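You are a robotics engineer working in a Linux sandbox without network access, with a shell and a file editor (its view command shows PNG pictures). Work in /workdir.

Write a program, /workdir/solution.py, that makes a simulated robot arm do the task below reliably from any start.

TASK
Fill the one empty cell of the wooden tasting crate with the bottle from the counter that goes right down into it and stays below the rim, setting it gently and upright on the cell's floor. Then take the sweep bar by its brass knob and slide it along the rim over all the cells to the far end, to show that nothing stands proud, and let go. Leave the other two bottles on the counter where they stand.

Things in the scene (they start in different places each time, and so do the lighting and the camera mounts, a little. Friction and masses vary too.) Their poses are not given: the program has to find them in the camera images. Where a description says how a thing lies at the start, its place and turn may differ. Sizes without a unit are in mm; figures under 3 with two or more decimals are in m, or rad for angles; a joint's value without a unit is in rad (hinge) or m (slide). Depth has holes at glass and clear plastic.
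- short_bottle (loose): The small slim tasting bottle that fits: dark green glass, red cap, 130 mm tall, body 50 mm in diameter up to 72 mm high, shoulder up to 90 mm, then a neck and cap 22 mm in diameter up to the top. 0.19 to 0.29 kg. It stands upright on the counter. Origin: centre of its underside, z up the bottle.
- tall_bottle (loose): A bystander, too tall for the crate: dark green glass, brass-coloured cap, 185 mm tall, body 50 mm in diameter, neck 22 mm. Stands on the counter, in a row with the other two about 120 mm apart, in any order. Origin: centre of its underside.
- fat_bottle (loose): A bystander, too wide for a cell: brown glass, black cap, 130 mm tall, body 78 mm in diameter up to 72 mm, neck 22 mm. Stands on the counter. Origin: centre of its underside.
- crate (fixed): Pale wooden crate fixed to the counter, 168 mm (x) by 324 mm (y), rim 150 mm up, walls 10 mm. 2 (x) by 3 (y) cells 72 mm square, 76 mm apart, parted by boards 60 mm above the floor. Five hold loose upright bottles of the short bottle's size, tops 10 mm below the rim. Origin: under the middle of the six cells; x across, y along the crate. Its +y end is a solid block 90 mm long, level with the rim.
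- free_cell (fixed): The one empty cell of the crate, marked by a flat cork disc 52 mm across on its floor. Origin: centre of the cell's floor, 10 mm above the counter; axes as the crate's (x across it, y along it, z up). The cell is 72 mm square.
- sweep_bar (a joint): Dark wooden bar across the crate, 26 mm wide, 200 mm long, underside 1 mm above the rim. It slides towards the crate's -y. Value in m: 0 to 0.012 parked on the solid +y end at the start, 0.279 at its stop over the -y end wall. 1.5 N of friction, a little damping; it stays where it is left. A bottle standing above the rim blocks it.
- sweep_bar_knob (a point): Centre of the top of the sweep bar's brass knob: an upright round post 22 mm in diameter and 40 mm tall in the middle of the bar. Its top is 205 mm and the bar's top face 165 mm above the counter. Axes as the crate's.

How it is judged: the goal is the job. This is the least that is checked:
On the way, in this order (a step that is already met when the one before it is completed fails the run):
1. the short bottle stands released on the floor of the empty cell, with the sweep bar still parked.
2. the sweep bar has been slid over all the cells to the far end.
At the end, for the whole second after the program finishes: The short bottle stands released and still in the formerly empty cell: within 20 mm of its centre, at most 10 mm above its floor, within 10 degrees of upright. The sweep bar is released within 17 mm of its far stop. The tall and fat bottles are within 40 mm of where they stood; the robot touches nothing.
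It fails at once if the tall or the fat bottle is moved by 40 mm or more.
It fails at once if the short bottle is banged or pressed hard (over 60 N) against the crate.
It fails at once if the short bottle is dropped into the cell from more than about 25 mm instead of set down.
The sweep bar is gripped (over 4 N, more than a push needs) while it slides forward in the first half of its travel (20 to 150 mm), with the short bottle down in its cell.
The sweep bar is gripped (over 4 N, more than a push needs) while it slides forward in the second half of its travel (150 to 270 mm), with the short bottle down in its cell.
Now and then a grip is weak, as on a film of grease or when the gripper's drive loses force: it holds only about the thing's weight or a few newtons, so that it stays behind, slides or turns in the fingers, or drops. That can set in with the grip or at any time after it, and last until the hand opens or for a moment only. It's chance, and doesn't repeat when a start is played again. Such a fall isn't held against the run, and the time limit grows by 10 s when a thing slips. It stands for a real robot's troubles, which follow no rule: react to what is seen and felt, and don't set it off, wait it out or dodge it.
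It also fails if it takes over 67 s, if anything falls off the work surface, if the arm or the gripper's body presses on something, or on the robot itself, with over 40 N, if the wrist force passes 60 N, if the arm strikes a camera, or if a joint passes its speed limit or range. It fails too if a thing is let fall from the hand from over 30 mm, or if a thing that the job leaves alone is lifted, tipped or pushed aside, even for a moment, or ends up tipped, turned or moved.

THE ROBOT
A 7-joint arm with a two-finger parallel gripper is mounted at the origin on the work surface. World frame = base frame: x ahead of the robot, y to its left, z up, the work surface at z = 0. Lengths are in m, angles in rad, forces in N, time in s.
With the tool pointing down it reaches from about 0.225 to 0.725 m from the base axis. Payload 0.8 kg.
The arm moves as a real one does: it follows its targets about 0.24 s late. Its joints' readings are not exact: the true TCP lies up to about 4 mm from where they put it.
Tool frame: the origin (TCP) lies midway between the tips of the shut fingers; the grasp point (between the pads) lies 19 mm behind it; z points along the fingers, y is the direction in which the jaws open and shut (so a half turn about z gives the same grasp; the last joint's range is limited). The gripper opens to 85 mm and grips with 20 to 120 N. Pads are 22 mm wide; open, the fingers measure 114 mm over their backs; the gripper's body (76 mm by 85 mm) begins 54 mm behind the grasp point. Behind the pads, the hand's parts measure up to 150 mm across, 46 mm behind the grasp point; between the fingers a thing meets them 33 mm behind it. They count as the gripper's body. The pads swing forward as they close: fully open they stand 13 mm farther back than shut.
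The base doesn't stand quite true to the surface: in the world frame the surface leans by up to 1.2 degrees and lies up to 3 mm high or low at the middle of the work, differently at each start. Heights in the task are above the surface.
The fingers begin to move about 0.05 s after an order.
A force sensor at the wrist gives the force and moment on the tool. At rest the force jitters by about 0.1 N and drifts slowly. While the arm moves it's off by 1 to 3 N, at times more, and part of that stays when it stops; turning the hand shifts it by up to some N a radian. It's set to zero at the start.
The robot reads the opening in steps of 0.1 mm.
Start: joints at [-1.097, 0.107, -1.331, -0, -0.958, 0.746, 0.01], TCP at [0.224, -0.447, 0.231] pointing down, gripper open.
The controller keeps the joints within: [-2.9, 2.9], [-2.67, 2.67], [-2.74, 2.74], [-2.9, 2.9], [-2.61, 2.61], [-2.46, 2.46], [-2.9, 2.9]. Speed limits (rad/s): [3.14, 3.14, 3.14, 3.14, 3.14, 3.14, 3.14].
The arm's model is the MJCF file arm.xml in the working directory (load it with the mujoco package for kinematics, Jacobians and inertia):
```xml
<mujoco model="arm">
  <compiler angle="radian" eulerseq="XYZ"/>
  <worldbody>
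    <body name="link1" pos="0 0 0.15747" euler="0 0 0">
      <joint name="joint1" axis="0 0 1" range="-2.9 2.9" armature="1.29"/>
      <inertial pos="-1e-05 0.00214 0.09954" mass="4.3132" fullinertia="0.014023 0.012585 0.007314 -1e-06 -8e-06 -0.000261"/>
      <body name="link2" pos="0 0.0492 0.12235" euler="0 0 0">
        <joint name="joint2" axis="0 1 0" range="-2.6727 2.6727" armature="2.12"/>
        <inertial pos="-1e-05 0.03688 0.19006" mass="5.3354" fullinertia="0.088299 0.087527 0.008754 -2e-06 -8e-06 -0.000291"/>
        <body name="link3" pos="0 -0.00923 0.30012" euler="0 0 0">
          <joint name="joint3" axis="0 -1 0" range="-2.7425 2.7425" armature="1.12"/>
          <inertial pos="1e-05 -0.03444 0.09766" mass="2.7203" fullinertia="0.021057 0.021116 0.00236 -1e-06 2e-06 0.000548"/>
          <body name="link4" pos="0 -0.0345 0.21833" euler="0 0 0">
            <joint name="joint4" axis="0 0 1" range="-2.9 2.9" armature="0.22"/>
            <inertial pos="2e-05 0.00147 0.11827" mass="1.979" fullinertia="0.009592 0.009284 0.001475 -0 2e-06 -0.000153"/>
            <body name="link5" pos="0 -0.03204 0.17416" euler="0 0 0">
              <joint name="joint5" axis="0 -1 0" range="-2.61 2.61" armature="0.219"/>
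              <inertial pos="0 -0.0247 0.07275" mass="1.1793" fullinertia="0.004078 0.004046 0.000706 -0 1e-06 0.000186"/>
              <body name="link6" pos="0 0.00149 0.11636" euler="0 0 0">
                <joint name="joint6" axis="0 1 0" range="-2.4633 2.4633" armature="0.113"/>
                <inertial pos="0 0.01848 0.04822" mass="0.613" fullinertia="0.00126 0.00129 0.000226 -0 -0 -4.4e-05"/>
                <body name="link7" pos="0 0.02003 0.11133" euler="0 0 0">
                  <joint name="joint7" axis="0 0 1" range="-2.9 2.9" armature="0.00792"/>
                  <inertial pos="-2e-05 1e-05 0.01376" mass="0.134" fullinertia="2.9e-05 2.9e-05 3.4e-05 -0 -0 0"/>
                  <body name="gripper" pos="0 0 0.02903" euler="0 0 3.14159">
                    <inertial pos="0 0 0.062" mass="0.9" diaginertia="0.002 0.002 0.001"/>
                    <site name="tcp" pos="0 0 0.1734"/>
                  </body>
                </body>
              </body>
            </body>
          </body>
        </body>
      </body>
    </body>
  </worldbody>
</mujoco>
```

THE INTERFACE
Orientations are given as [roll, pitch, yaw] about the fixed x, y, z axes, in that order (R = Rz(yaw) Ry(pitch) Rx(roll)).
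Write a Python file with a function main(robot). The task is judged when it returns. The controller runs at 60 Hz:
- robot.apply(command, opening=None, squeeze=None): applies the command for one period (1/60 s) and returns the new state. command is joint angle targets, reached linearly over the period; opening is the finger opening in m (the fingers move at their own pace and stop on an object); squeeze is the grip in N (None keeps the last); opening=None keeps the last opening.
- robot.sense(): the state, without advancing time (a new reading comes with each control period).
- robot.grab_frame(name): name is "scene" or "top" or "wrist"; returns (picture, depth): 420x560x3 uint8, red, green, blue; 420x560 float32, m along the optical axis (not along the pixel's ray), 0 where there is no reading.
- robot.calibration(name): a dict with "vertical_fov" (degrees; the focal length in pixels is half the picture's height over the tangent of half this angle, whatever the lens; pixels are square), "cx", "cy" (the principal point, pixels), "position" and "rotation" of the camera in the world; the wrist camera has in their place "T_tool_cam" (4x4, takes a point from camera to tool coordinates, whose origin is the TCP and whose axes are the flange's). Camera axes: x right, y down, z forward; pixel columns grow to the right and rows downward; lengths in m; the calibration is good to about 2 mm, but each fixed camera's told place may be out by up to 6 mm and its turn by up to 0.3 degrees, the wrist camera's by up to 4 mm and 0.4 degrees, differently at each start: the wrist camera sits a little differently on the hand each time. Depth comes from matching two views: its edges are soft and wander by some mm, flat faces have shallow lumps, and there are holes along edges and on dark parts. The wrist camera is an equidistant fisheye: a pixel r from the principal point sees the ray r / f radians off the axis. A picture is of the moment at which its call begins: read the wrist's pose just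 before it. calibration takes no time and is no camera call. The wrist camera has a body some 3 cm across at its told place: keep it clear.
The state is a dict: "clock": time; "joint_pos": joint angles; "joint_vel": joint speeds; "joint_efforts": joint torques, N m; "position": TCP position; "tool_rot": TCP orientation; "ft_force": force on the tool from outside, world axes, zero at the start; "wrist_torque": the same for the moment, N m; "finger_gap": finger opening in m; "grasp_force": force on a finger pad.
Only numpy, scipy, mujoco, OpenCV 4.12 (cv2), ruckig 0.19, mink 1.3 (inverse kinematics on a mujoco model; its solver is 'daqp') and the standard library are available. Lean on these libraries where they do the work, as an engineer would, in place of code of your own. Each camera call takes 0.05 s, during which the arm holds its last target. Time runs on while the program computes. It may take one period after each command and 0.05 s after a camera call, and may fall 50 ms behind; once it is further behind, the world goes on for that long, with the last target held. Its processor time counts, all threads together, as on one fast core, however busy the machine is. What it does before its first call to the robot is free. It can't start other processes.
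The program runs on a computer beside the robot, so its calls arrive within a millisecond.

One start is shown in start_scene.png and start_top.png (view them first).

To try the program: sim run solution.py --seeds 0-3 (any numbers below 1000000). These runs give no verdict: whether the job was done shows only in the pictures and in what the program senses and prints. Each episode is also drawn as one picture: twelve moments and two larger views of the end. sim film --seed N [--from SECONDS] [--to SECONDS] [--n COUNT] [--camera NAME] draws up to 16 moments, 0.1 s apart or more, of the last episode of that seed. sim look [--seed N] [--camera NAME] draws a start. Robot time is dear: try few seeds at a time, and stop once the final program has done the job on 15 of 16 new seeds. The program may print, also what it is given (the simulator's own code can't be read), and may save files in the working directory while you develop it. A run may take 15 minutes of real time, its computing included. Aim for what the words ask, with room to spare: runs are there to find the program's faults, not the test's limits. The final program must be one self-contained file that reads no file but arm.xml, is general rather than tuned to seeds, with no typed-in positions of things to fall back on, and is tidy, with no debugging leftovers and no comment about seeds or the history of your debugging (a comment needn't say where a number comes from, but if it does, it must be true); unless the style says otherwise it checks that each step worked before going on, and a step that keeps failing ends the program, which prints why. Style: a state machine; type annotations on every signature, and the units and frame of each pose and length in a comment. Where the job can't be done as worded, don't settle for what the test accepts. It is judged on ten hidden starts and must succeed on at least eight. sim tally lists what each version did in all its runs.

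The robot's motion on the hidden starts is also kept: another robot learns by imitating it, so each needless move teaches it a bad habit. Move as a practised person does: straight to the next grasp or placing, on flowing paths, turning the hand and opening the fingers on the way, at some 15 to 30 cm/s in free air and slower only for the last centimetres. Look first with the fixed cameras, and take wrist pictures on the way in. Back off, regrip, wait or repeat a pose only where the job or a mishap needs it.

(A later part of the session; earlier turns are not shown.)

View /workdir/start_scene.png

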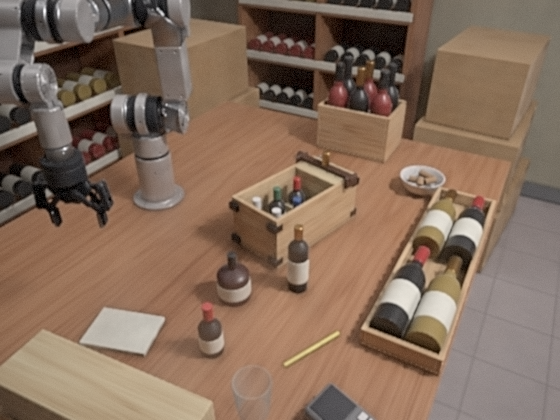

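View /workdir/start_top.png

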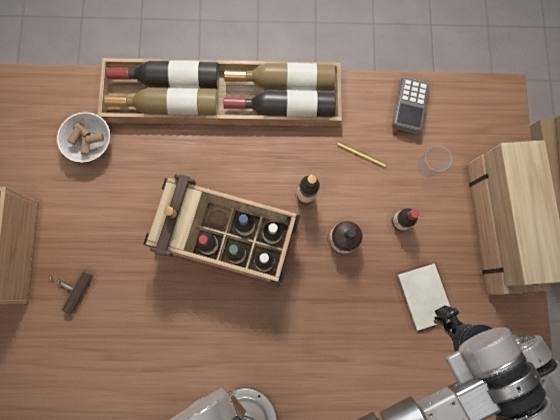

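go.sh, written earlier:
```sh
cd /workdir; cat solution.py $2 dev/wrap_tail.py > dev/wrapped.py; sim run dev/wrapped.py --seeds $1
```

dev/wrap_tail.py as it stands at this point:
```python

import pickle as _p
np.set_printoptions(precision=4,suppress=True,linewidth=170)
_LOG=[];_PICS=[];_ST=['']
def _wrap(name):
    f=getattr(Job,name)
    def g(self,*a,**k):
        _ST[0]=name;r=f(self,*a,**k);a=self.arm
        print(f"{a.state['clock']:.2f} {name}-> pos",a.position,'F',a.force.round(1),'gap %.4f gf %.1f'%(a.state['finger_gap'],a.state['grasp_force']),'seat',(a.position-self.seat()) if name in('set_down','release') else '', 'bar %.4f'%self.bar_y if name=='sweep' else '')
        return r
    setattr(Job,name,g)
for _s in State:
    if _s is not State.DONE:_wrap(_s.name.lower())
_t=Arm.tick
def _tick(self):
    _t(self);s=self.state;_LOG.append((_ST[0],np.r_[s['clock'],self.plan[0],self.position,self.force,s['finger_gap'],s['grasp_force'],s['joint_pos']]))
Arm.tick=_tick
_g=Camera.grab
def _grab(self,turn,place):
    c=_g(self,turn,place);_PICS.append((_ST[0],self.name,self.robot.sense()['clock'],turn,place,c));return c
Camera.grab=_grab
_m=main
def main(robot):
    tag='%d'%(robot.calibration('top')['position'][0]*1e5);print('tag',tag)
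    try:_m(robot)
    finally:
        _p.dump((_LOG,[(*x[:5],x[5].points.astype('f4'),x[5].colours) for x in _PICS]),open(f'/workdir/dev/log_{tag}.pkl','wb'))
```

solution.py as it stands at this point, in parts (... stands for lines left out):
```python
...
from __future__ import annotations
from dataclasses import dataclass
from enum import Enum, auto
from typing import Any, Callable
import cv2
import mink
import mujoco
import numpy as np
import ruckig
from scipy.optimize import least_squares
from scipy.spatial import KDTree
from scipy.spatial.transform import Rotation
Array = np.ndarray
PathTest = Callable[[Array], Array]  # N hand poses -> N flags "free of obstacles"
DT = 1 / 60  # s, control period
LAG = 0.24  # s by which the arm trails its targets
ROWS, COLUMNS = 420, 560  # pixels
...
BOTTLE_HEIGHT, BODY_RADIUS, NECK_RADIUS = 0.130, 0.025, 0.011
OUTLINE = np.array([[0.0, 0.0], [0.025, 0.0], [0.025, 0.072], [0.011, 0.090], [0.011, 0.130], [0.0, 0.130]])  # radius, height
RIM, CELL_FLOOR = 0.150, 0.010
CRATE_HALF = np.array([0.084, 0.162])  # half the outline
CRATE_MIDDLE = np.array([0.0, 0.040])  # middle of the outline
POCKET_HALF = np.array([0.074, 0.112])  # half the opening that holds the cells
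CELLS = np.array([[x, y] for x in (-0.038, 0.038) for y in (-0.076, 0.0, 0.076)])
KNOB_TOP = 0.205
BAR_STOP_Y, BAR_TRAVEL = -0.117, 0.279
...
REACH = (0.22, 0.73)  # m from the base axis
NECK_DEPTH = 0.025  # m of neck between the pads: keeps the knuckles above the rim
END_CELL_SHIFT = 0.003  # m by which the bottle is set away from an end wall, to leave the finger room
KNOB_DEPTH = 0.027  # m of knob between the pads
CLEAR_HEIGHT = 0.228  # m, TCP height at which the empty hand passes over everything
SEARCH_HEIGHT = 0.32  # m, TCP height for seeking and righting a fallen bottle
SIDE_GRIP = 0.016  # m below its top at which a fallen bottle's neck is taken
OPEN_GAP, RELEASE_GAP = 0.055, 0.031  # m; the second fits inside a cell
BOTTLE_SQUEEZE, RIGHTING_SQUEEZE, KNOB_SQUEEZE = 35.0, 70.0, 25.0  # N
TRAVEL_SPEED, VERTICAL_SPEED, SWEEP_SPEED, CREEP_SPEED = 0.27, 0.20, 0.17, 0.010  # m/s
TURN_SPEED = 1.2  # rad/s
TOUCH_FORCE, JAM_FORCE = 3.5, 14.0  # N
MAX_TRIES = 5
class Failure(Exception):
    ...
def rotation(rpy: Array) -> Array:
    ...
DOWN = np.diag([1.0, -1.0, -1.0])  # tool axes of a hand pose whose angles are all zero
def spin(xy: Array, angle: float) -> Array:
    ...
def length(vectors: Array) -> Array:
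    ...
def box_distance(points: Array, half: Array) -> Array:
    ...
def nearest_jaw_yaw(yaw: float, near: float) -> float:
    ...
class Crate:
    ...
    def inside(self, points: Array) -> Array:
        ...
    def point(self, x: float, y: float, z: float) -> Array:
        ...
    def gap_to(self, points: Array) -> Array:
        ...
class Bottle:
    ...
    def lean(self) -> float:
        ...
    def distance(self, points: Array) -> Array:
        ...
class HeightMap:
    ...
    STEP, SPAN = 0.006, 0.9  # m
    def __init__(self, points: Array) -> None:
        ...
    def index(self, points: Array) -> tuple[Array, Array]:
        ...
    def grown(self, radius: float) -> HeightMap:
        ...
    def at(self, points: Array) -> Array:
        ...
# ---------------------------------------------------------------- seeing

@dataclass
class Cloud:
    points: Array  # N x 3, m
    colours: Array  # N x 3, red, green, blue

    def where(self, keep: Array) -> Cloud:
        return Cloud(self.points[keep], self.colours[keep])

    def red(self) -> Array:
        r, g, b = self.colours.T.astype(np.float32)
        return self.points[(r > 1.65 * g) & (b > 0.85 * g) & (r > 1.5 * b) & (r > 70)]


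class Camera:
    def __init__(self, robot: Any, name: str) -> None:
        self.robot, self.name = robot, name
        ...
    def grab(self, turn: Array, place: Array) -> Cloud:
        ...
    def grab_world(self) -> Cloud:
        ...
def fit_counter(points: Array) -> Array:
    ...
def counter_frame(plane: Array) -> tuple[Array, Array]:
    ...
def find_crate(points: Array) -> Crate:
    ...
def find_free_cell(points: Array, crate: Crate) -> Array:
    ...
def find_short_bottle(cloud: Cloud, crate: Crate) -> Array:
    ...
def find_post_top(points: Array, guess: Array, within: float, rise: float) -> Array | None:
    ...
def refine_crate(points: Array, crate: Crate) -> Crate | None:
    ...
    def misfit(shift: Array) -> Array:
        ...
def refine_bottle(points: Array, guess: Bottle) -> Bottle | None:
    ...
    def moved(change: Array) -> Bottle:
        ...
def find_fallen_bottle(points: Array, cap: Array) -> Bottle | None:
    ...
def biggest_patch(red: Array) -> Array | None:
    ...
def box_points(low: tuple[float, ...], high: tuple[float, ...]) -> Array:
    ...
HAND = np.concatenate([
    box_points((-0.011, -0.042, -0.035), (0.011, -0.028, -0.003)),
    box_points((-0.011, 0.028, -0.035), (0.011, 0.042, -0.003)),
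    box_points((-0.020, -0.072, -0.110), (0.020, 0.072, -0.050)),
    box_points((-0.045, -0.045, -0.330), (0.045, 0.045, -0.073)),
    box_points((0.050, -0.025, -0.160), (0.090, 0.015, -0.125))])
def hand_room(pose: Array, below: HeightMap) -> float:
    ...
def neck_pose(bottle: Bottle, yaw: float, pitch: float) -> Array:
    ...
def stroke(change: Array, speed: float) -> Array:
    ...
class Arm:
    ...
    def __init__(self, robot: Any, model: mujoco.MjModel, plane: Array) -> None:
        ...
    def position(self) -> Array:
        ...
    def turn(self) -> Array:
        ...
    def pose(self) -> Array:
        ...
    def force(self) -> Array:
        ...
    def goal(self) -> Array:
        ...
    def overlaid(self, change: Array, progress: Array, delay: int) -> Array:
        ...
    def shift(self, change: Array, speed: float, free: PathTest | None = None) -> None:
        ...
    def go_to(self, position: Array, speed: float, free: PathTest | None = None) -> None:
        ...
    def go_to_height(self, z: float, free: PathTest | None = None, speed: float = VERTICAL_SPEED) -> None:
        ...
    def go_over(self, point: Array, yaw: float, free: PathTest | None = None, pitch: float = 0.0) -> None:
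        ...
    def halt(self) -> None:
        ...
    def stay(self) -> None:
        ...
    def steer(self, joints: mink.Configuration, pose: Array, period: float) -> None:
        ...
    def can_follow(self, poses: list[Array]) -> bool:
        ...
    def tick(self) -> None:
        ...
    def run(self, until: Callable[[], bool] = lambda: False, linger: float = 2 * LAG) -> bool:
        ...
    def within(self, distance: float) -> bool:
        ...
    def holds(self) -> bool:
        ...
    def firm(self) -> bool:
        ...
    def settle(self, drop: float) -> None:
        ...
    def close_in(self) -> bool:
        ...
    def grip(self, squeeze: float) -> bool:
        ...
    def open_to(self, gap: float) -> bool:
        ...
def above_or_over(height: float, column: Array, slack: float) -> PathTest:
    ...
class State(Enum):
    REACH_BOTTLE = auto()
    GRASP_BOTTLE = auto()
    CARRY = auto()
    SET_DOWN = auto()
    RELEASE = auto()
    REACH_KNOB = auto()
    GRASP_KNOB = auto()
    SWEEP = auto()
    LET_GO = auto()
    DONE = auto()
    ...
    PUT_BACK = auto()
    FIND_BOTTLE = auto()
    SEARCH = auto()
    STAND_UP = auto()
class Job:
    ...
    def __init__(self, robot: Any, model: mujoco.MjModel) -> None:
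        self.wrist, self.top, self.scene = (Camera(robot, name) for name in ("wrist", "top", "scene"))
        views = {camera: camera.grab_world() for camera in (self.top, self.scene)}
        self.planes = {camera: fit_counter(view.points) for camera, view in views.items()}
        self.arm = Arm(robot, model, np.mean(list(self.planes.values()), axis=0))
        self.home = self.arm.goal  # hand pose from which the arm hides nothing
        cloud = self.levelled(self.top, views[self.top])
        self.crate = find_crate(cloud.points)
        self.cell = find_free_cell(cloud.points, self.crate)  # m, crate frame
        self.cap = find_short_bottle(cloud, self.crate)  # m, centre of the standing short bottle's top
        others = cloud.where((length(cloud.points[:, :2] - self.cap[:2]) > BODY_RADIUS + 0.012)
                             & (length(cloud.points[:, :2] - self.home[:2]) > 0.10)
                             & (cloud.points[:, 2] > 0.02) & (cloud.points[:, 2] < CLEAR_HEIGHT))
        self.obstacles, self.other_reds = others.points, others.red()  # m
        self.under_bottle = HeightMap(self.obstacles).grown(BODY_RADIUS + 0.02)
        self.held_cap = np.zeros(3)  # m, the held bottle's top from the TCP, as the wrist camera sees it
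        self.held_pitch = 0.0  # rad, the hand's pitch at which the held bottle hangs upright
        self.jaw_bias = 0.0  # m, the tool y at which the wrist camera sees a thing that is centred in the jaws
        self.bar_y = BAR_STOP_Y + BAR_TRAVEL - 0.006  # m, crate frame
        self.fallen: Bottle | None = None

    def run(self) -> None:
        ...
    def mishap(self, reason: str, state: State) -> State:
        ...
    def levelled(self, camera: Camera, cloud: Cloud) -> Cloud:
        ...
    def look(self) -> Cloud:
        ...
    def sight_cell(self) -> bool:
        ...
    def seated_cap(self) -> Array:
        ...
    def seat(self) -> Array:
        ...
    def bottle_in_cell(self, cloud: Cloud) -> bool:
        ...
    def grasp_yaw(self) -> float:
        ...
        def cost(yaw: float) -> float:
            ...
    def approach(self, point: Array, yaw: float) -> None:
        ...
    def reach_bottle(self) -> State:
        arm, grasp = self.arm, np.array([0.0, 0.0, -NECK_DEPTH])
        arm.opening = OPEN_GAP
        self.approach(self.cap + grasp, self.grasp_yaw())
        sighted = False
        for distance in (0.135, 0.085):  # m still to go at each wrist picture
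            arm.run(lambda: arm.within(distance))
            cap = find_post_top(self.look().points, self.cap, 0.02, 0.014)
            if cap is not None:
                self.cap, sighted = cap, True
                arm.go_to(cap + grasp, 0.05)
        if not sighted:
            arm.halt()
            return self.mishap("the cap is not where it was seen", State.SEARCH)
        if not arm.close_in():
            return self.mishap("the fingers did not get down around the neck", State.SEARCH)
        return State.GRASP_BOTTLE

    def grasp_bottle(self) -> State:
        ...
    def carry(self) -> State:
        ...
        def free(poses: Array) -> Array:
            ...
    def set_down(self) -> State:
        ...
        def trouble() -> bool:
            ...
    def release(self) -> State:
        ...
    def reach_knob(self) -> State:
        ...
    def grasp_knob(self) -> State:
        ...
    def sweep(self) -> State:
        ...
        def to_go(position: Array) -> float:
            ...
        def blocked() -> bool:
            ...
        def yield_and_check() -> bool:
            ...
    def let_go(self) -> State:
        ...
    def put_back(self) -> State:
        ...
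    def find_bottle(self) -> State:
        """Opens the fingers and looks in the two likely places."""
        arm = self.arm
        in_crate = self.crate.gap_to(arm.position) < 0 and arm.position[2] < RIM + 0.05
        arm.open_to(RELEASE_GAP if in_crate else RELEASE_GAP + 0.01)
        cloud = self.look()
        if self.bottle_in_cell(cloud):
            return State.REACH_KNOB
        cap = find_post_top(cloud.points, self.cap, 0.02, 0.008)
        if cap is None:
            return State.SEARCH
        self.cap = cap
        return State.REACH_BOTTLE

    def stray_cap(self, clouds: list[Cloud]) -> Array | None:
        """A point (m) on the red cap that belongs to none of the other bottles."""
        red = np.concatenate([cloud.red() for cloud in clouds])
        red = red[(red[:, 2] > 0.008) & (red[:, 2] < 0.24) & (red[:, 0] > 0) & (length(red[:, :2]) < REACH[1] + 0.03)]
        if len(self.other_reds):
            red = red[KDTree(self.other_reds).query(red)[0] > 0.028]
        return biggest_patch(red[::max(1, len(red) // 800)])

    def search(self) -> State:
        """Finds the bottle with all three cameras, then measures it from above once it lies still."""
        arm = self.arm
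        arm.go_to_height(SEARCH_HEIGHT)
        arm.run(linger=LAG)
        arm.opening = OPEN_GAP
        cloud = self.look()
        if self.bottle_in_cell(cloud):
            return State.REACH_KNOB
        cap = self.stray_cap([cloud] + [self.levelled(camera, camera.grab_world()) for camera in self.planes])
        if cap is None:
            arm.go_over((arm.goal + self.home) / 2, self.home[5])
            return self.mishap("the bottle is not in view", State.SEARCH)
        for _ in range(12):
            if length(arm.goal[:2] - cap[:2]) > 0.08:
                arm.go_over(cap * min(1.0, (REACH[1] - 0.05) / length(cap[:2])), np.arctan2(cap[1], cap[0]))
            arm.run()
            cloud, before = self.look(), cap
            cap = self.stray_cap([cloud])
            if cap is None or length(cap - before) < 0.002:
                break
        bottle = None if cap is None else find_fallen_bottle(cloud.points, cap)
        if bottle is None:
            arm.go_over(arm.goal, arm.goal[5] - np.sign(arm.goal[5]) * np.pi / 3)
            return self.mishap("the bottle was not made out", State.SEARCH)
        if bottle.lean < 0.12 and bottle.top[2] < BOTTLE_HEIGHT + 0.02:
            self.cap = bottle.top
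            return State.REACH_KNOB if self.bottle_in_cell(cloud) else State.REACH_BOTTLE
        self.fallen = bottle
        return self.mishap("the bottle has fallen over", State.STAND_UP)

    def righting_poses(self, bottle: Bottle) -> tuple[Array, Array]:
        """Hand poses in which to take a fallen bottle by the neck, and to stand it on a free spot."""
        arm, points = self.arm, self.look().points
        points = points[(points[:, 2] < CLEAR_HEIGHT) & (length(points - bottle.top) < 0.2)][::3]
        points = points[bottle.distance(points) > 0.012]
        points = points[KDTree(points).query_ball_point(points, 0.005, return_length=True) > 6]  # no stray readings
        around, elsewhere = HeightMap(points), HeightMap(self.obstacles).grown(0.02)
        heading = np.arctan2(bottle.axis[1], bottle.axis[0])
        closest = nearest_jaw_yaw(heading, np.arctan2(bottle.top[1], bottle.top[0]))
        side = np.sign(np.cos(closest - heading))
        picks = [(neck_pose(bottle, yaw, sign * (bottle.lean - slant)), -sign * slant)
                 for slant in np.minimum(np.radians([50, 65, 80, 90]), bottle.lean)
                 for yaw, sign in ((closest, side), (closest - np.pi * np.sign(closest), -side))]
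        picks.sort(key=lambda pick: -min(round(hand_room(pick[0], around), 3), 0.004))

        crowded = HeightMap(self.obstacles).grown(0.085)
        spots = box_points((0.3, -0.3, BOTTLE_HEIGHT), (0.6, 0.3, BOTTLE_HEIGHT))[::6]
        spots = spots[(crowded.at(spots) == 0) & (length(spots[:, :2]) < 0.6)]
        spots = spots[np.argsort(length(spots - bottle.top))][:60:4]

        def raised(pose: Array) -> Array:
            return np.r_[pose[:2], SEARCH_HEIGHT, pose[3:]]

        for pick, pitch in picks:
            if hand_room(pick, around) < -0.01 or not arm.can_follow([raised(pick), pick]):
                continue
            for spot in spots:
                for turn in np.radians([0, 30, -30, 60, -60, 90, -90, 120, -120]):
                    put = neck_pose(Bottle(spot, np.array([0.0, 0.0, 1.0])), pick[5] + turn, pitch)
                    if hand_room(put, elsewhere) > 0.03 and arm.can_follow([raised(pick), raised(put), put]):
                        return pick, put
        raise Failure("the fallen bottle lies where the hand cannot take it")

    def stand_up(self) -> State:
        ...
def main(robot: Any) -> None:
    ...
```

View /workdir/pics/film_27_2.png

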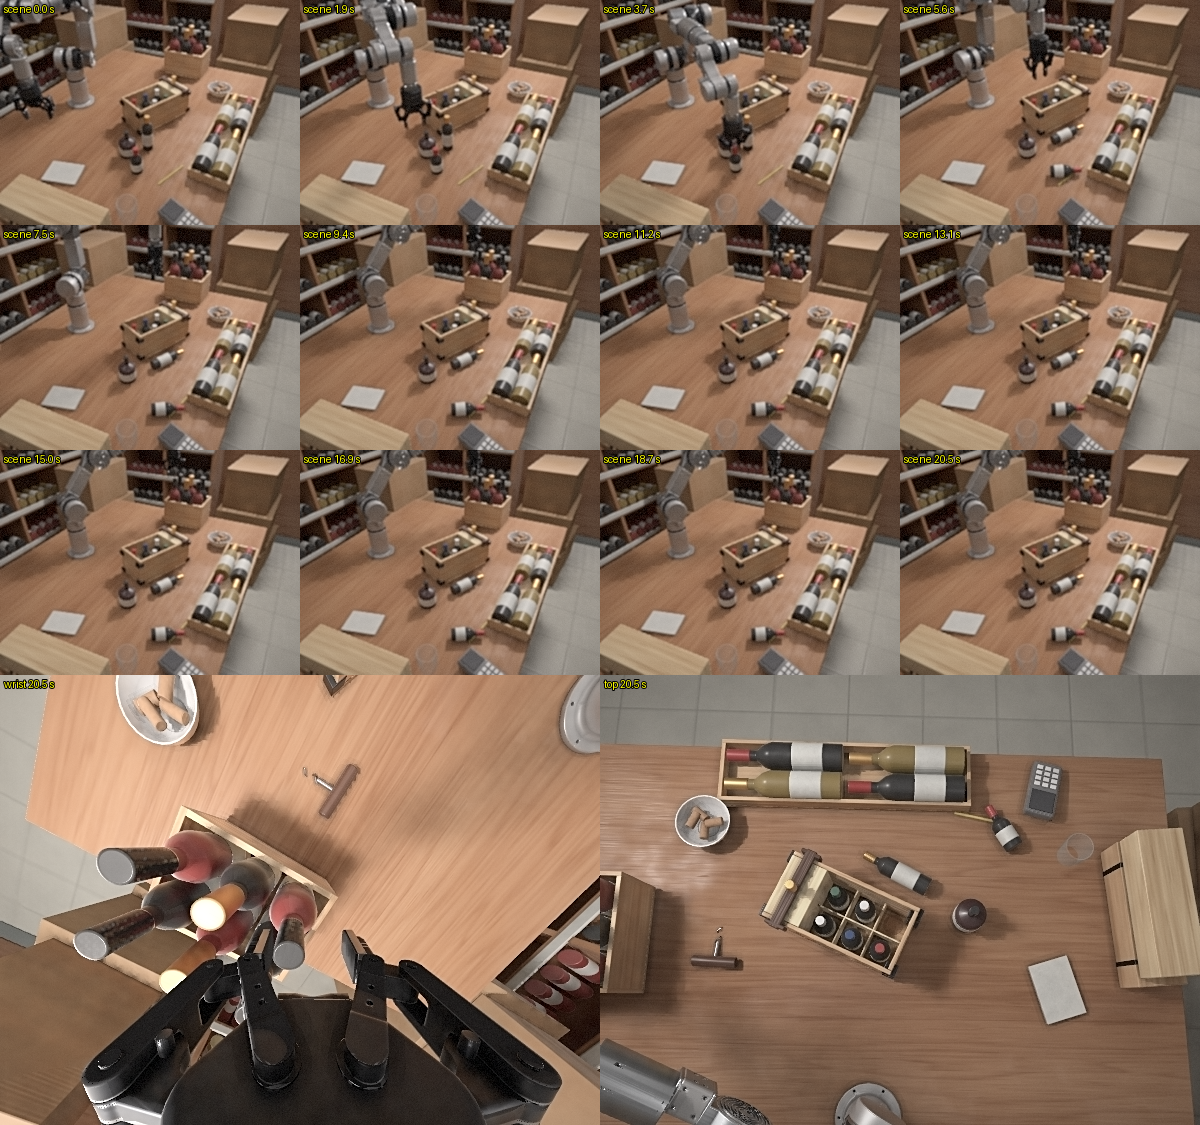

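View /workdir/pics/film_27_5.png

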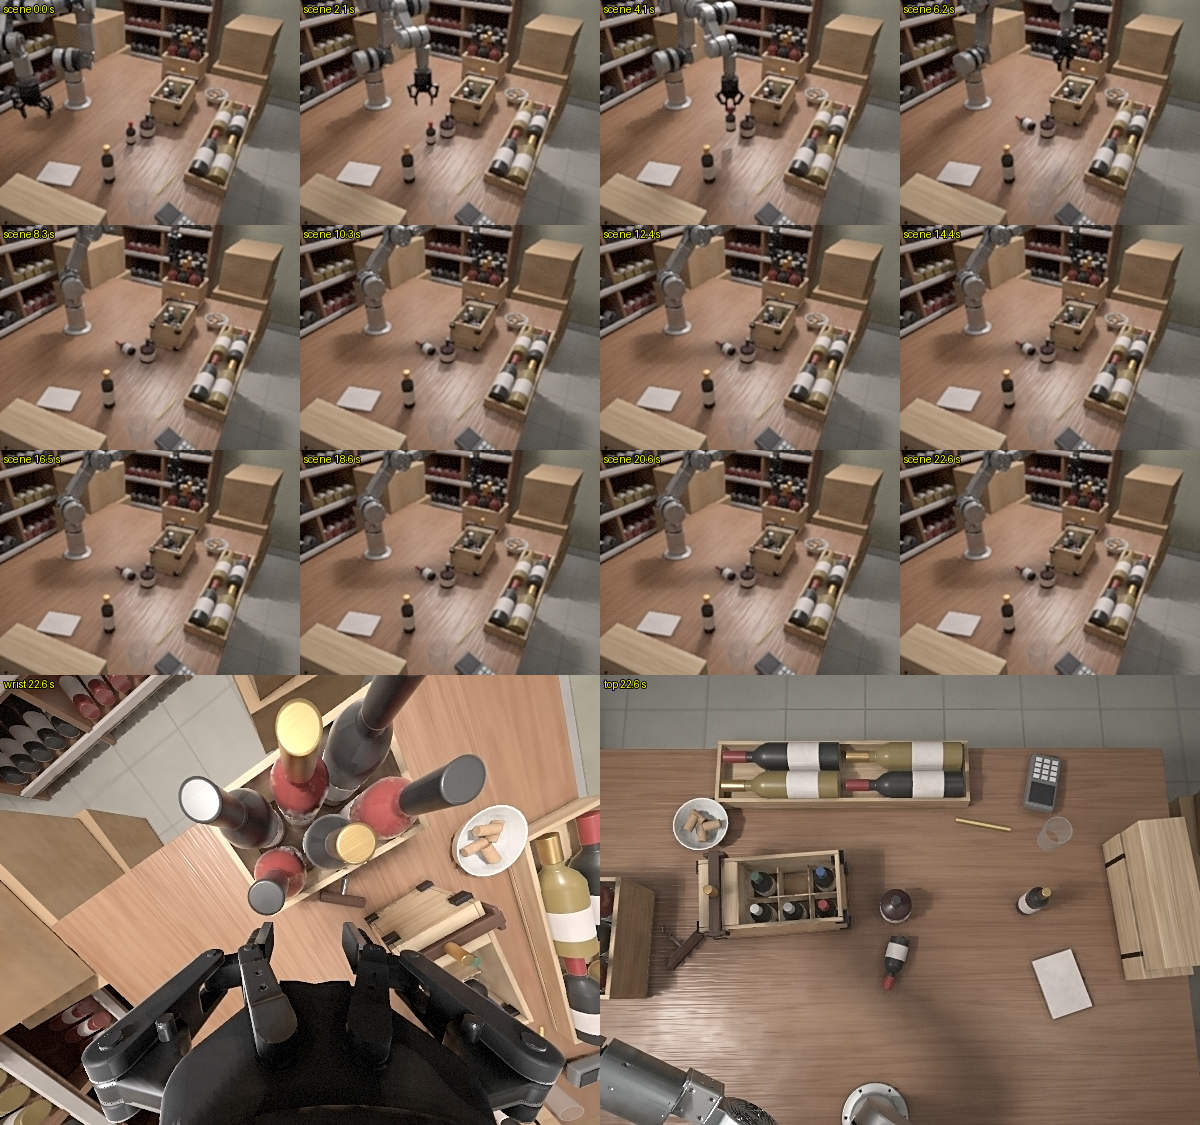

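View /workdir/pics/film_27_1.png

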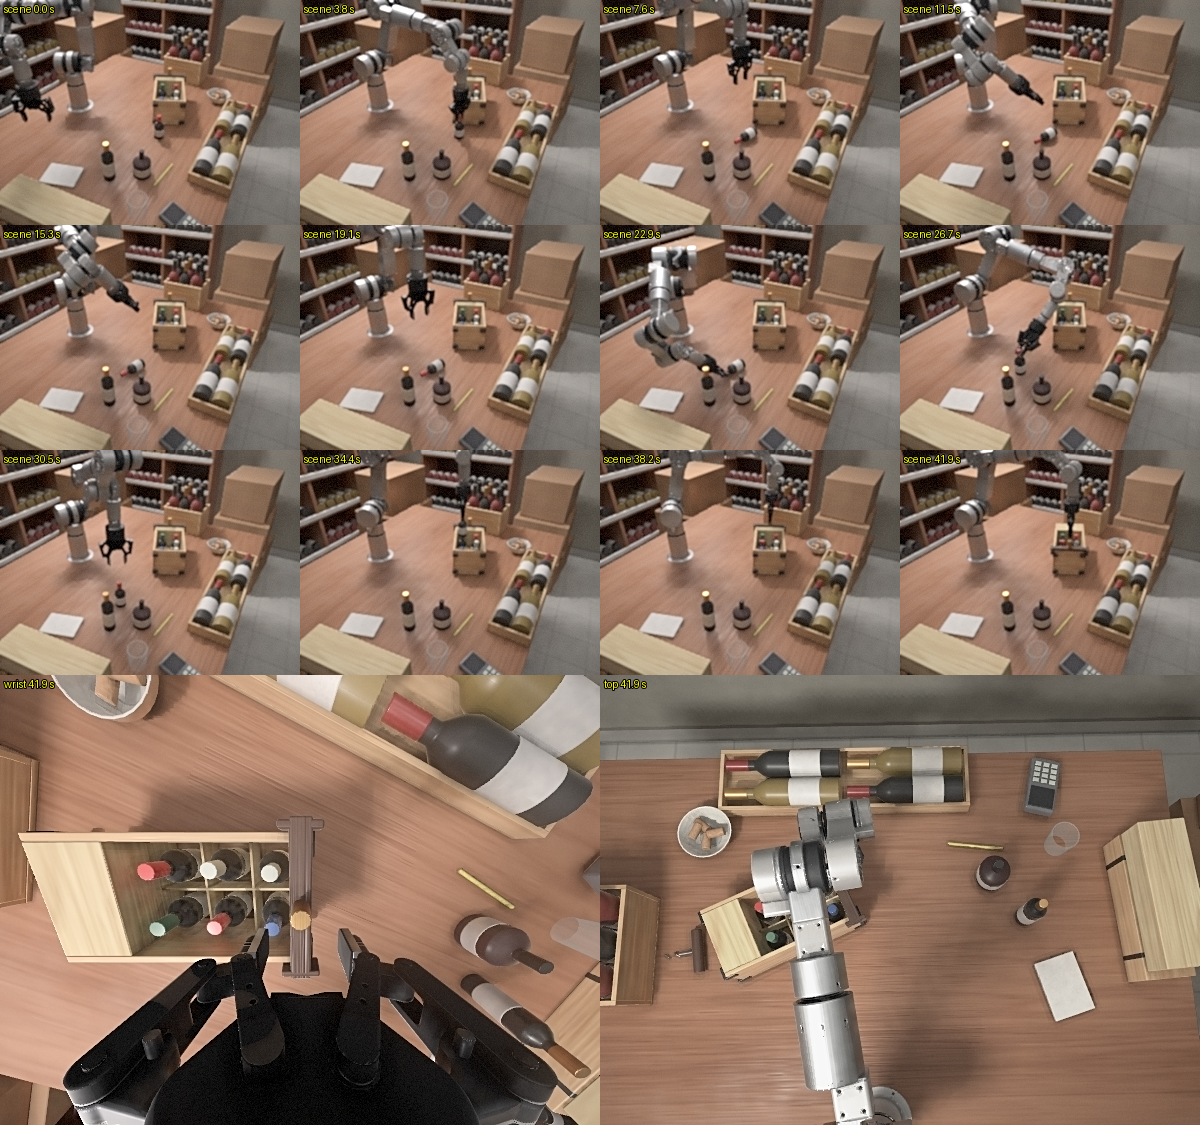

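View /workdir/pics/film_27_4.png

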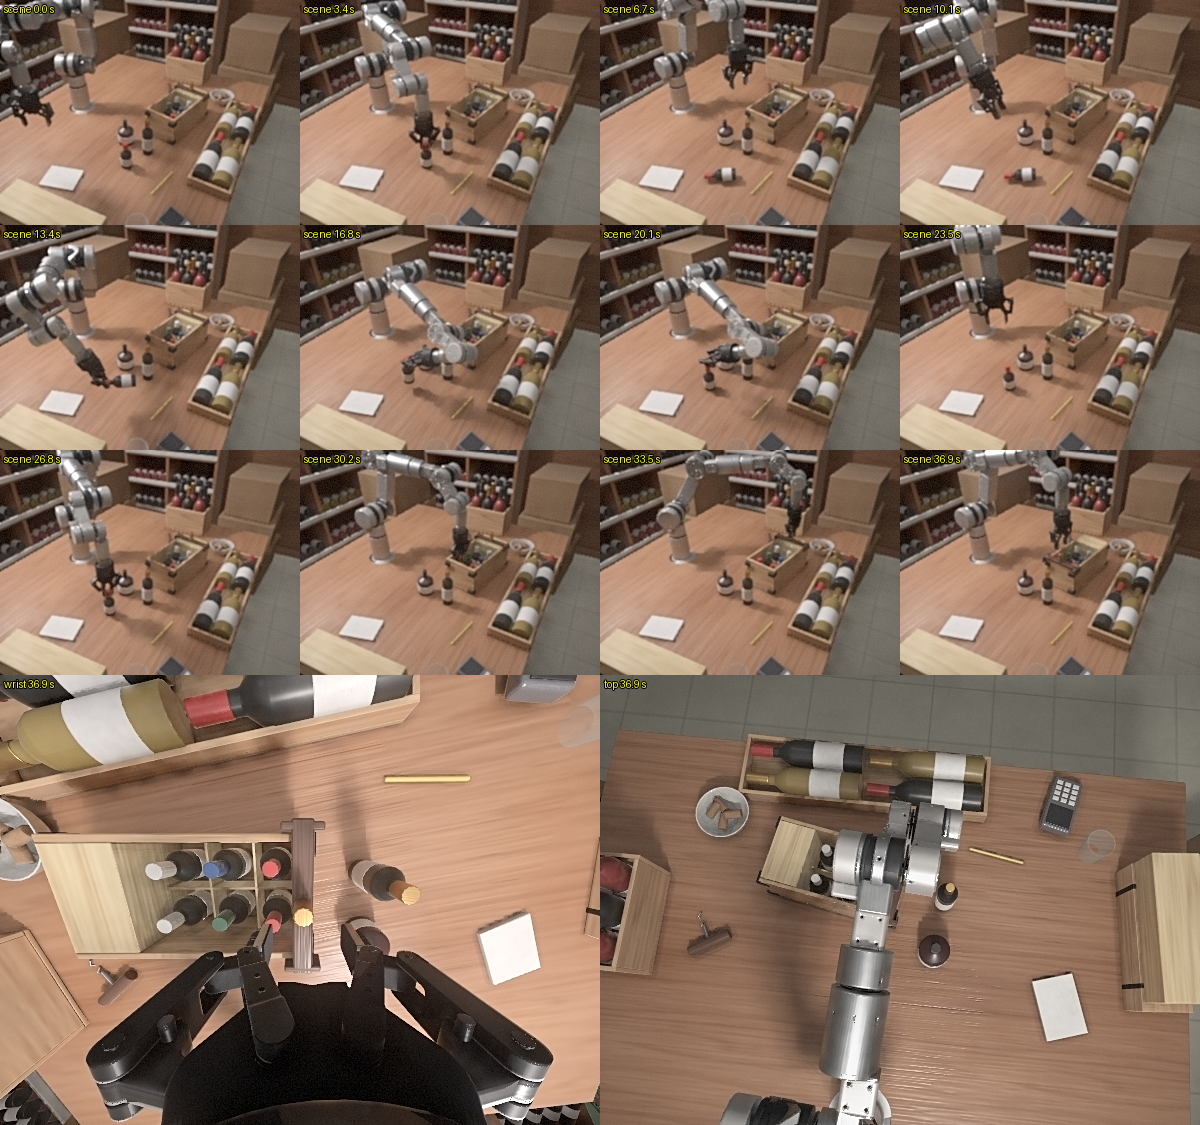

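```bash
cd /workdir; python - <<'E'
s=open('solution.py').read()
def rep(a,b):
    global s
    assert s.count(a)==1,(s.count(a),a)
    s=s.replace(a,b)
rep('''        self.obstacles, self.other_reds = others.points, others.red()  # m
''','''        self.obstacles = others.points  # m
        red = np.concatenate([cloud.red(), self.levelled(self.scene, views[self.scene]).red()])
        self.other_reds = red[length(red - self.cap) > 0.07]  # m
''')
rep('''        others = cloud.where((length(cloud.points[:, :2] - self.cap[:2]) > BODY_RADIUS + 0.012)
                             & (length(cloud.points[:, :2] - self.home[:2]) > 0.10)
                             & (cloud.points[:, 2] > 0.02) & (cloud.points[:, 2] < CLEAR_HEIGHT))
        self.obstacles = others.points  # m
''','''        raised = cloud.points[(cloud.points[:, 2] > 0.02) & (cloud.points[:, 2] < CLEAR_HEIGHT)]
        self.obstacles = raised[(length(raised[:, :2] - self.cap[:2]) > BODY_RADIUS + 0.012)
                                & (length(raised[:, :2] - self.home[:2]) > 0.10)]  # m, all but the bottle and the hand
''')
rep('''    def where(self, keep: Array) -> Cloud:
        return Cloud(self.points[keep], self.colours[keep])

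    def red(self) -> Array:
''','''    def red(self) -> Array:
        """The points (m) that have the colour of the short bottle's cap."""
''')
rep('''        red = red[(red[:, 2] > 0.008) & (red[:, 2] < 0.24) & (red[:, 0] > 0) & (length(red[:, :2]) < REACH[1] + 0.03)]
''','''        highest = np.where(self.crate.gap_to(red) < 0.05, 0.24, BOTTLE_HEIGHT + 0.012)  # m
        red = red[(red[:, 2] > 0.008) & (red[:, 2] < highest) & (red[:, 0] > 0) & (length(red[:, :2]) < REACH[1])]
''')
rep('''            arm.run(lambda: arm.within(distance))
            cap = find_post_top(self.look().points, self.cap, 0.02, 0.014)''','''            arm.run(lambda: arm.within(distance) and abs(arm.pose[4]) < 0.1)
            cap = find_post_top(self.look().points, self.cap, 0.025, 0.014)''')
rep('''        bottle = None if cap is None else find_fallen_bottle(cloud.points, cap)
        if bottle is None:
            arm.go_over(arm.goal, arm.goal[5] - np.sign(arm.goal[5]) * np.pi / 3)
            return self.mishap("the bottle was not made out", State.SEARCH)
        if bottle.lean < 0.12 and bottle.top[2] < BOTTLE_HEIGHT + 0.02:
            self.cap = bottle.top
            return State.REACH_KNOB if self.bottle_in_cell(cloud) else State.REACH_BOTTLE
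        self.fallen = bottle
        return self.mishap("the bottle has fallen over", State.STAND_UP)
''','''        if self.bottle_in_cell(cloud):
            return State.REACH_KNOB
        if cap is not None:
            standing = find_post_top(cloud.points, np.r_[cap[:2], BOTTLE_HEIGHT], 0.012, 0.012)
            if standing is not None and abs(standing[2] - cap[2]) < 0.02 and self.crate.gap_to(standing) > 0:
                self.cap = standing
                return State.REACH_BOTTLE
            self.fallen = find_fallen_bottle(cloud.points, cap)
            if self.fallen is not None:
                return self.mishap("the bottle has fallen over", State.STAND_UP)
        arm.go_over(arm.goal, arm.goal[5] - np.copysign(np.pi / 3, arm.goal[5]))
        return self.mishap("the bottle was not made out", State.SEARCH)
''')
rep("hand_room(put, elsewhere) > 0.03","hand_room(put, elsewhere) > 0.035")
rep("HeightMap(points), HeightMap(self.obstacles).grown(0.02)","HeightMap(points), HeightMap(self.obstacles).grown(0.035)")
open('solution.py','w').write(s)
E
sed -i 's/for x in _PICS\])/for x in _PICS[:2]+_PICS[2:][-7:]])/' dev/wrap_tail.py; rm dev/log_*
sh dev/go.sh 11-22 | grep -v -e 'release->' -e 'grasp_' -e 'reach_' -e drawn
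```

```text
seed 11: ran (14.8 s, 0.23 s of it while the program computed)
  peaks (forces smoothed over 0.04 s; joint_speed as a share of its limit): {'wrist_N': 8.15, 'joint_speed': 0.26}
  printed:
    tag 27693
    5.23 carry-> pos [ 0.5024 -0.0402  0.3296] F [ 1.   1.5 -1.9] gap 0.0205 gf 34.3 seat  
    7.30 set_down-> pos [0.5097 0.0084 0.1138] F [0.6 0.2 0.1] gap 0.0205 gf 34.7 seat [ 0.0002 -0.0001 -0.0003] 
    12.32 sweep-> pos [ 0.5225 -0.0482  0.1765] F [ 7.3 -1.6 -5. ] gap 0.0211 gf 26.6 seat  bar -0.1170
    13.38 let_go-> pos [ 0.5189 -0.0494  0.2352] F [ 1.3 -0.3 -0.1] gap 0.0550 gf 0.0 seat  
    The bottle stands in its cell and the bar is at the far end.
seed 12: ran (14.58 s, 0.17 s of it while the program computed)
  peaks (forces smoothed over 0.04 s; joint_speed as a share of its limit): {'wrist_N': 7.85, 'joint_speed': 0.19}
  printed:
    tag 28284
    5.93 carry-> pos [0.5392 0.2769 0.2917] F [ 1.6  0.1 -2. ] gap 0.0203 gf 34.3 seat  
    8.00 set_down-> pos [0.5352 0.3272 0.125 ] F [ 0.6 -1.4  1.1] gap 0.0203 gf 34.6 seat [0.0002 0.0011 0.    ] 
    12.23 sweep-> pos [0.5232 0.1355 0.1877] F [ 6.   0.9 -4.7] gap 0.0210 gf 26.8 seat  bar -0.1170
    13.23 let_go-> pos [0.5217 0.1326 0.2353] F [ 1.  -1.4 -0.1] gap 0.0550 gf 0.0 seat  
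    The bottle stands in its cell and the bar is at the far end.
seed 13: ran (14.97 s, 0.17 s of it while the program computed)
  peaks (forces smoothed over 0.04 s; joint_speed as a share of its limit): {'wrist_N': 6.3, 'joint_speed': 0.2}
  printed:
    tag 32925
    5.47 carry-> pos [0.6126 0.0017 0.296 ] F [ 0.5  1.3 -2.9] gap 0.0203 gf 34.3 seat  
    7.63 set_down-> pos [0.6174 0.0475 0.117 ] F [ 0.8 -2.3  0.2] gap 0.0203 gf 34.5 seat [ 0.0016 -0.0008 -0.0001] 
    12.58 sweep-> pos [0.5686 0.0188 0.1799] F [ 6.8 -2.4 -1.6] gap 0.0211 gf 27.2 seat  bar -0.1170
    13.62 let_go-> pos [0.5655 0.0175 0.235 ] F [ 1.  -2.5 -0.9] gap 0.0550 gf 0.0 seat  
    The bottle stands in its cell and the bar is at the far end.
seed 14: ran (14.59 s, 0.17 s of it while the program computed)
  peaks (forces smoothed over 0.04 s; joint_speed as a share of its limit): {'wrist_N': 6.74, 'joint_speed': 0.17}
  printed:
    tag 29935
    5.16 carry-> pos [ 0.6005 -0.0013  0.2912] F [ 1.6 -0.  -1.8] gap 0.0204 gf 34.3 seat  
    7.29 set_down-> pos [0.6013 0.0411 0.1128] F [ 0.7 -0.2  0.1] gap 0.0204 gf 34.6 seat [ 0.0013  0.0004 -0.0003] 
    12.19 sweep-> pos [ 0.5725 -0.0061  0.1757] F [ 5.8  3.1 -2.6] gap 0.0211 gf 27.0 seat  bar -0.1170
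    13.24 let_go-> pos [ 0.5714 -0.009   0.2351] F [0.8 0.9 0. ] gap 0.0550 gf 0.0 seat  
    The bottle stands in its cell and the bar is at the far end.
seed 15: ran (14.83 s, 0.22 s of it while the program computed)
  peaks (forces smoothed over 0.04 s; joint_speed as a share of its limit): {'wrist_N': 6.89, 'joint_speed': 0.29}
  printed:
    tag 28281
    5.88 carry-> pos [0.5598 0.1215 0.327 ] F [-1.6  1.5 -3.1] gap 0.0204 gf 34.3 seat  
    7.87 set_down-> pos [0.5777 0.1692 0.1165] F [-1.8 -1.   2. ] gap 0.0204 gf 34.8 seat [0.0003 0.001  0.0002] 
    12.37 sweep-> pos [0.4744 0.0059 0.1801] F [ 3.5 -0.   5. ] gap 0.0211 gf 27.4 seat  bar -0.1170
    13.42 let_go-> pos [0.4711 0.0048 0.2352] F [-1.9  0.5  0.3] gap 0.0550 gf 0.0 seat  
    The bottle stands in its cell and the bar is at the far end.
seed 16: ran (14.36 s, 0.16 s of it while the program computed)
  peaks (forces smoothed over 0.04 s; joint_speed as a share of its limit): {'wrist_N': 6.8, 'joint_speed': 0.19}
  printed:
    tag 29483
    5.66 carry-> pos [0.6113 0.1387 0.2909] F [ 2.4  2.2 -1.3] gap 0.0204 gf 34.3 seat  
    7.66 set_down-> pos [0.635  0.1906 0.119 ] F [3.  2.  1.5] gap 0.0204 gf 35.0 seat [ 0.0002  0.0001 -0.0001] 
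    11.99 sweep-> pos [0.5981 0.0009 0.1824] F [9.2 3.5 0.4] gap 0.0211 gf 27.3 seat  bar -0.1170
    13.01 let_go-> pos [ 0.5961 -0.0014  0.2351] F [3.1 2.3 0.1] gap 0.0550 gf 0.0 seat  
    The bottle stands in its cell and the bar is at the far end.
seed 17: ran (14.35 s, 0.17 s of it while the program computed)
  peaks (forces smoothed over 0.04 s; joint_speed as a share of its limit): {'wrist_N': 8.66, 'joint_speed': 0.17}
  printed:
    tag 31237
    5.32 carry-> pos [0.5163 0.0101 0.2924] F [-1.   1.  -2.7] gap 0.0203 gf 34.3 seat  
    7.40 set_down-> pos [0.511  0.046  0.1202] F [-2.1 -1.3  1.7] gap 0.0203 gf 34.7 seat [ 0.0006  0.0003 -0.0002] 
    11.97 sweep-> pos [ 0.4564 -0.0628  0.1825] F [ 4.6 -0.7 -4.8] gap 0.0211 gf 26.8 seat  bar -0.1170
    13.00 let_go-> pos [ 0.4527 -0.0644  0.2352] F [-1.6 -1.3  0.2] gap 0.0550 gf 0.0 seat  
    The bottle stands in its cell and the bar is at the far end.
seed 18: ran (14.57 s, 0.21 s of it while the program computed)
  peaks (forces smoothed over 0.04 s; joint_speed as a share of its limit): {'wrist_N': 6.26, 'joint_speed': 0.21}
  printed:
    tag 27929
    5.62 carry-> pos [0.5385 0.1408 0.3277] F [ 0.4 -1.5 -2.3] gap 0.0203 gf 34.3 seat  
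    7.67 set_down-> pos [0.5496 0.1926 0.1191] F [-0.3 -3.   3.4] gap 0.0203 gf 35.1 seat [ 0.0006  0.0009 -0.0002] 
    12.14 sweep-> pos [ 0.5516 -0.0004  0.1816] F [ 6.  -2.2  2. ] gap 0.0210 gf 27.8 seat  bar -0.1170
    13.18 let_go-> pos [ 0.5486 -0.0022  0.2351] F [ 0.3 -2.9 -0.5] gap 0.0550 gf 0.0 seat  
    The bottle stands in its cell and the bar is at the far end.
seed 19: ran (16.06 s, 0.16 s of it while the program computed)
  peaks (forces smoothed over 0.04 s; joint_speed as a share of its limit): {'wrist_N': 7.13, 'joint_speed': 0.18}
  printed:
    tag 29904
    3.4 s: the grip went weak at the lift; going on with PUT_BACK
    3.36 carry-> pos [ 0.5311 -0.2826  0.1052] F [ 0.  -0.8  0.1] gap 0.0209 gf 19.5 seat  
    3.94 put_back-> pos [ 0.5306 -0.2809  0.1045] F [-1.4  1.2  0.9] gap 0.0213 gf 12.9 seat  
    4.12 find_bottle-> pos [ 0.5304 -0.2811  0.1038] F [-1.2  0.3 -0.2] gap 0.0394 gf 0.0 seat  
    6.58 carry-> pos [0.4806 0.0462 0.3011] F [-2.1  2.4 -0.3] gap 0.0205 gf 34.3 seat  
    8.62 set_down-> pos [0.4759 0.0878 0.1143] F [-1.1  0.5  1.7] gap 0.0205 gf 34.9 seat [ 0.0007 -0.0002 -0.0002] 
    13.66 sweep-> pos [0.4322 0.0504 0.1784] F [ 4.5  0.8 -3.7] gap 0.0211 gf 27.0 seat  bar -0.1170
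    14.71 let_go-> pos [0.428  0.0489 0.2351] F [-1.4  0.4 -0.3] gap 0.0550 gf 0.0 seat  
    The bottle stands in its cell and the bar is at the far end.
seed 20: ran (14.72 s, 0.16 s of it while the program computed)
  peaks (forces smoothed over 0.04 s; joint_speed as a share of its limit): {'wrist_N': 9.29, 'joint_speed': 0.18}
  printed:
    tag 29707
    5.33 carry-> pos [0.5127 0.0033 0.3323] F [-3.5 -4.8 -0.7] gap 0.0204 gf 34.3 seat  
    7.46 set_down-> pos [0.5147 0.0538 0.1142] F [-4.6 -4.1  3.1] gap 0.0204 gf 34.9 seat [ 0.0002  0.0006 -0.0004] 
    12.32 sweep-> pos [0.4784 0.0104 0.1769] F [ 1.8 -2.9 -5.9] gap 0.0211 gf 27.0 seat  bar -0.1170
    13.38 let_go-> pos [0.4758 0.0081 0.2351] F [-4.5 -3.9  0.1] gap 0.0550 gf 0.0 seat  
    The bottle stands in its cell and the bar is at the far end.
seed 21: ran (14.97 s, 0.16 s of it while the program computed)
  peaks (forces smoothed over 0.04 s; joint_speed as a share of its limit): {'wrist_N': 5.9, 'joint_speed': 0.2}
  printed:
    tag 33450
    5.86 carry-> pos [0.5661 0.2187 0.2911] F [ 0.6  0.4 -1.5] gap 0.0204 gf 34.3 seat  
    7.96 set_down-> pos [0.5749 0.2637 0.108 ] F [-1.4  0.6  1.2] gap 0.0204 gf 34.8 seat [ 0.0005 -0.0004 -0.0002] 
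    12.56 sweep-> pos [0.545  0.0731 0.172 ] F [ 4.2  2.7 -1.1] gap 0.0211 gf 27.3 seat  bar -0.1170
    13.62 let_go-> pos [0.5441 0.0705 0.2351] F [-1.4  0.7 -0. ] gap 0.0550 gf 0.0 seat  
    The bottle stands in its cell and the bar is at the far end.
seed 22: ran (14.65 s, 0.15 s of it while the program computed)
  peaks (forces smoothed over 0.04 s; joint_speed as a share of its limit): {'wrist_N': 6.63, 'joint_speed': 0.21}
  printed:
    tag 29469
    5.38 carry-> pos [0.5455 0.0427 0.2914] F [ 2.2 -1.  -1.9] gap 0.0205 gf 34.3 seat  
    7.50 set_down-> pos [0.5362 0.0968 0.1085] F [ 1.6 -1.1  3.7] gap 0.0205 gf 35.3 seat [ 0.0004  0.0001 -0.0006] 
    12.22 sweep-> pos [ 0.5798 -0.0171  0.1714] F [ 7.4  0.7 -1.2] gap 0.0211 gf 27.3 seat  bar -0.1170
    13.30 let_go-> pos [ 0.5786 -0.0198  0.2352] F [ 1.9 -0.7  0.4] gap 0.0550 gf 0.0 seat  
    The bottle stands in its cell and the bar is at the far end.
12 run
```

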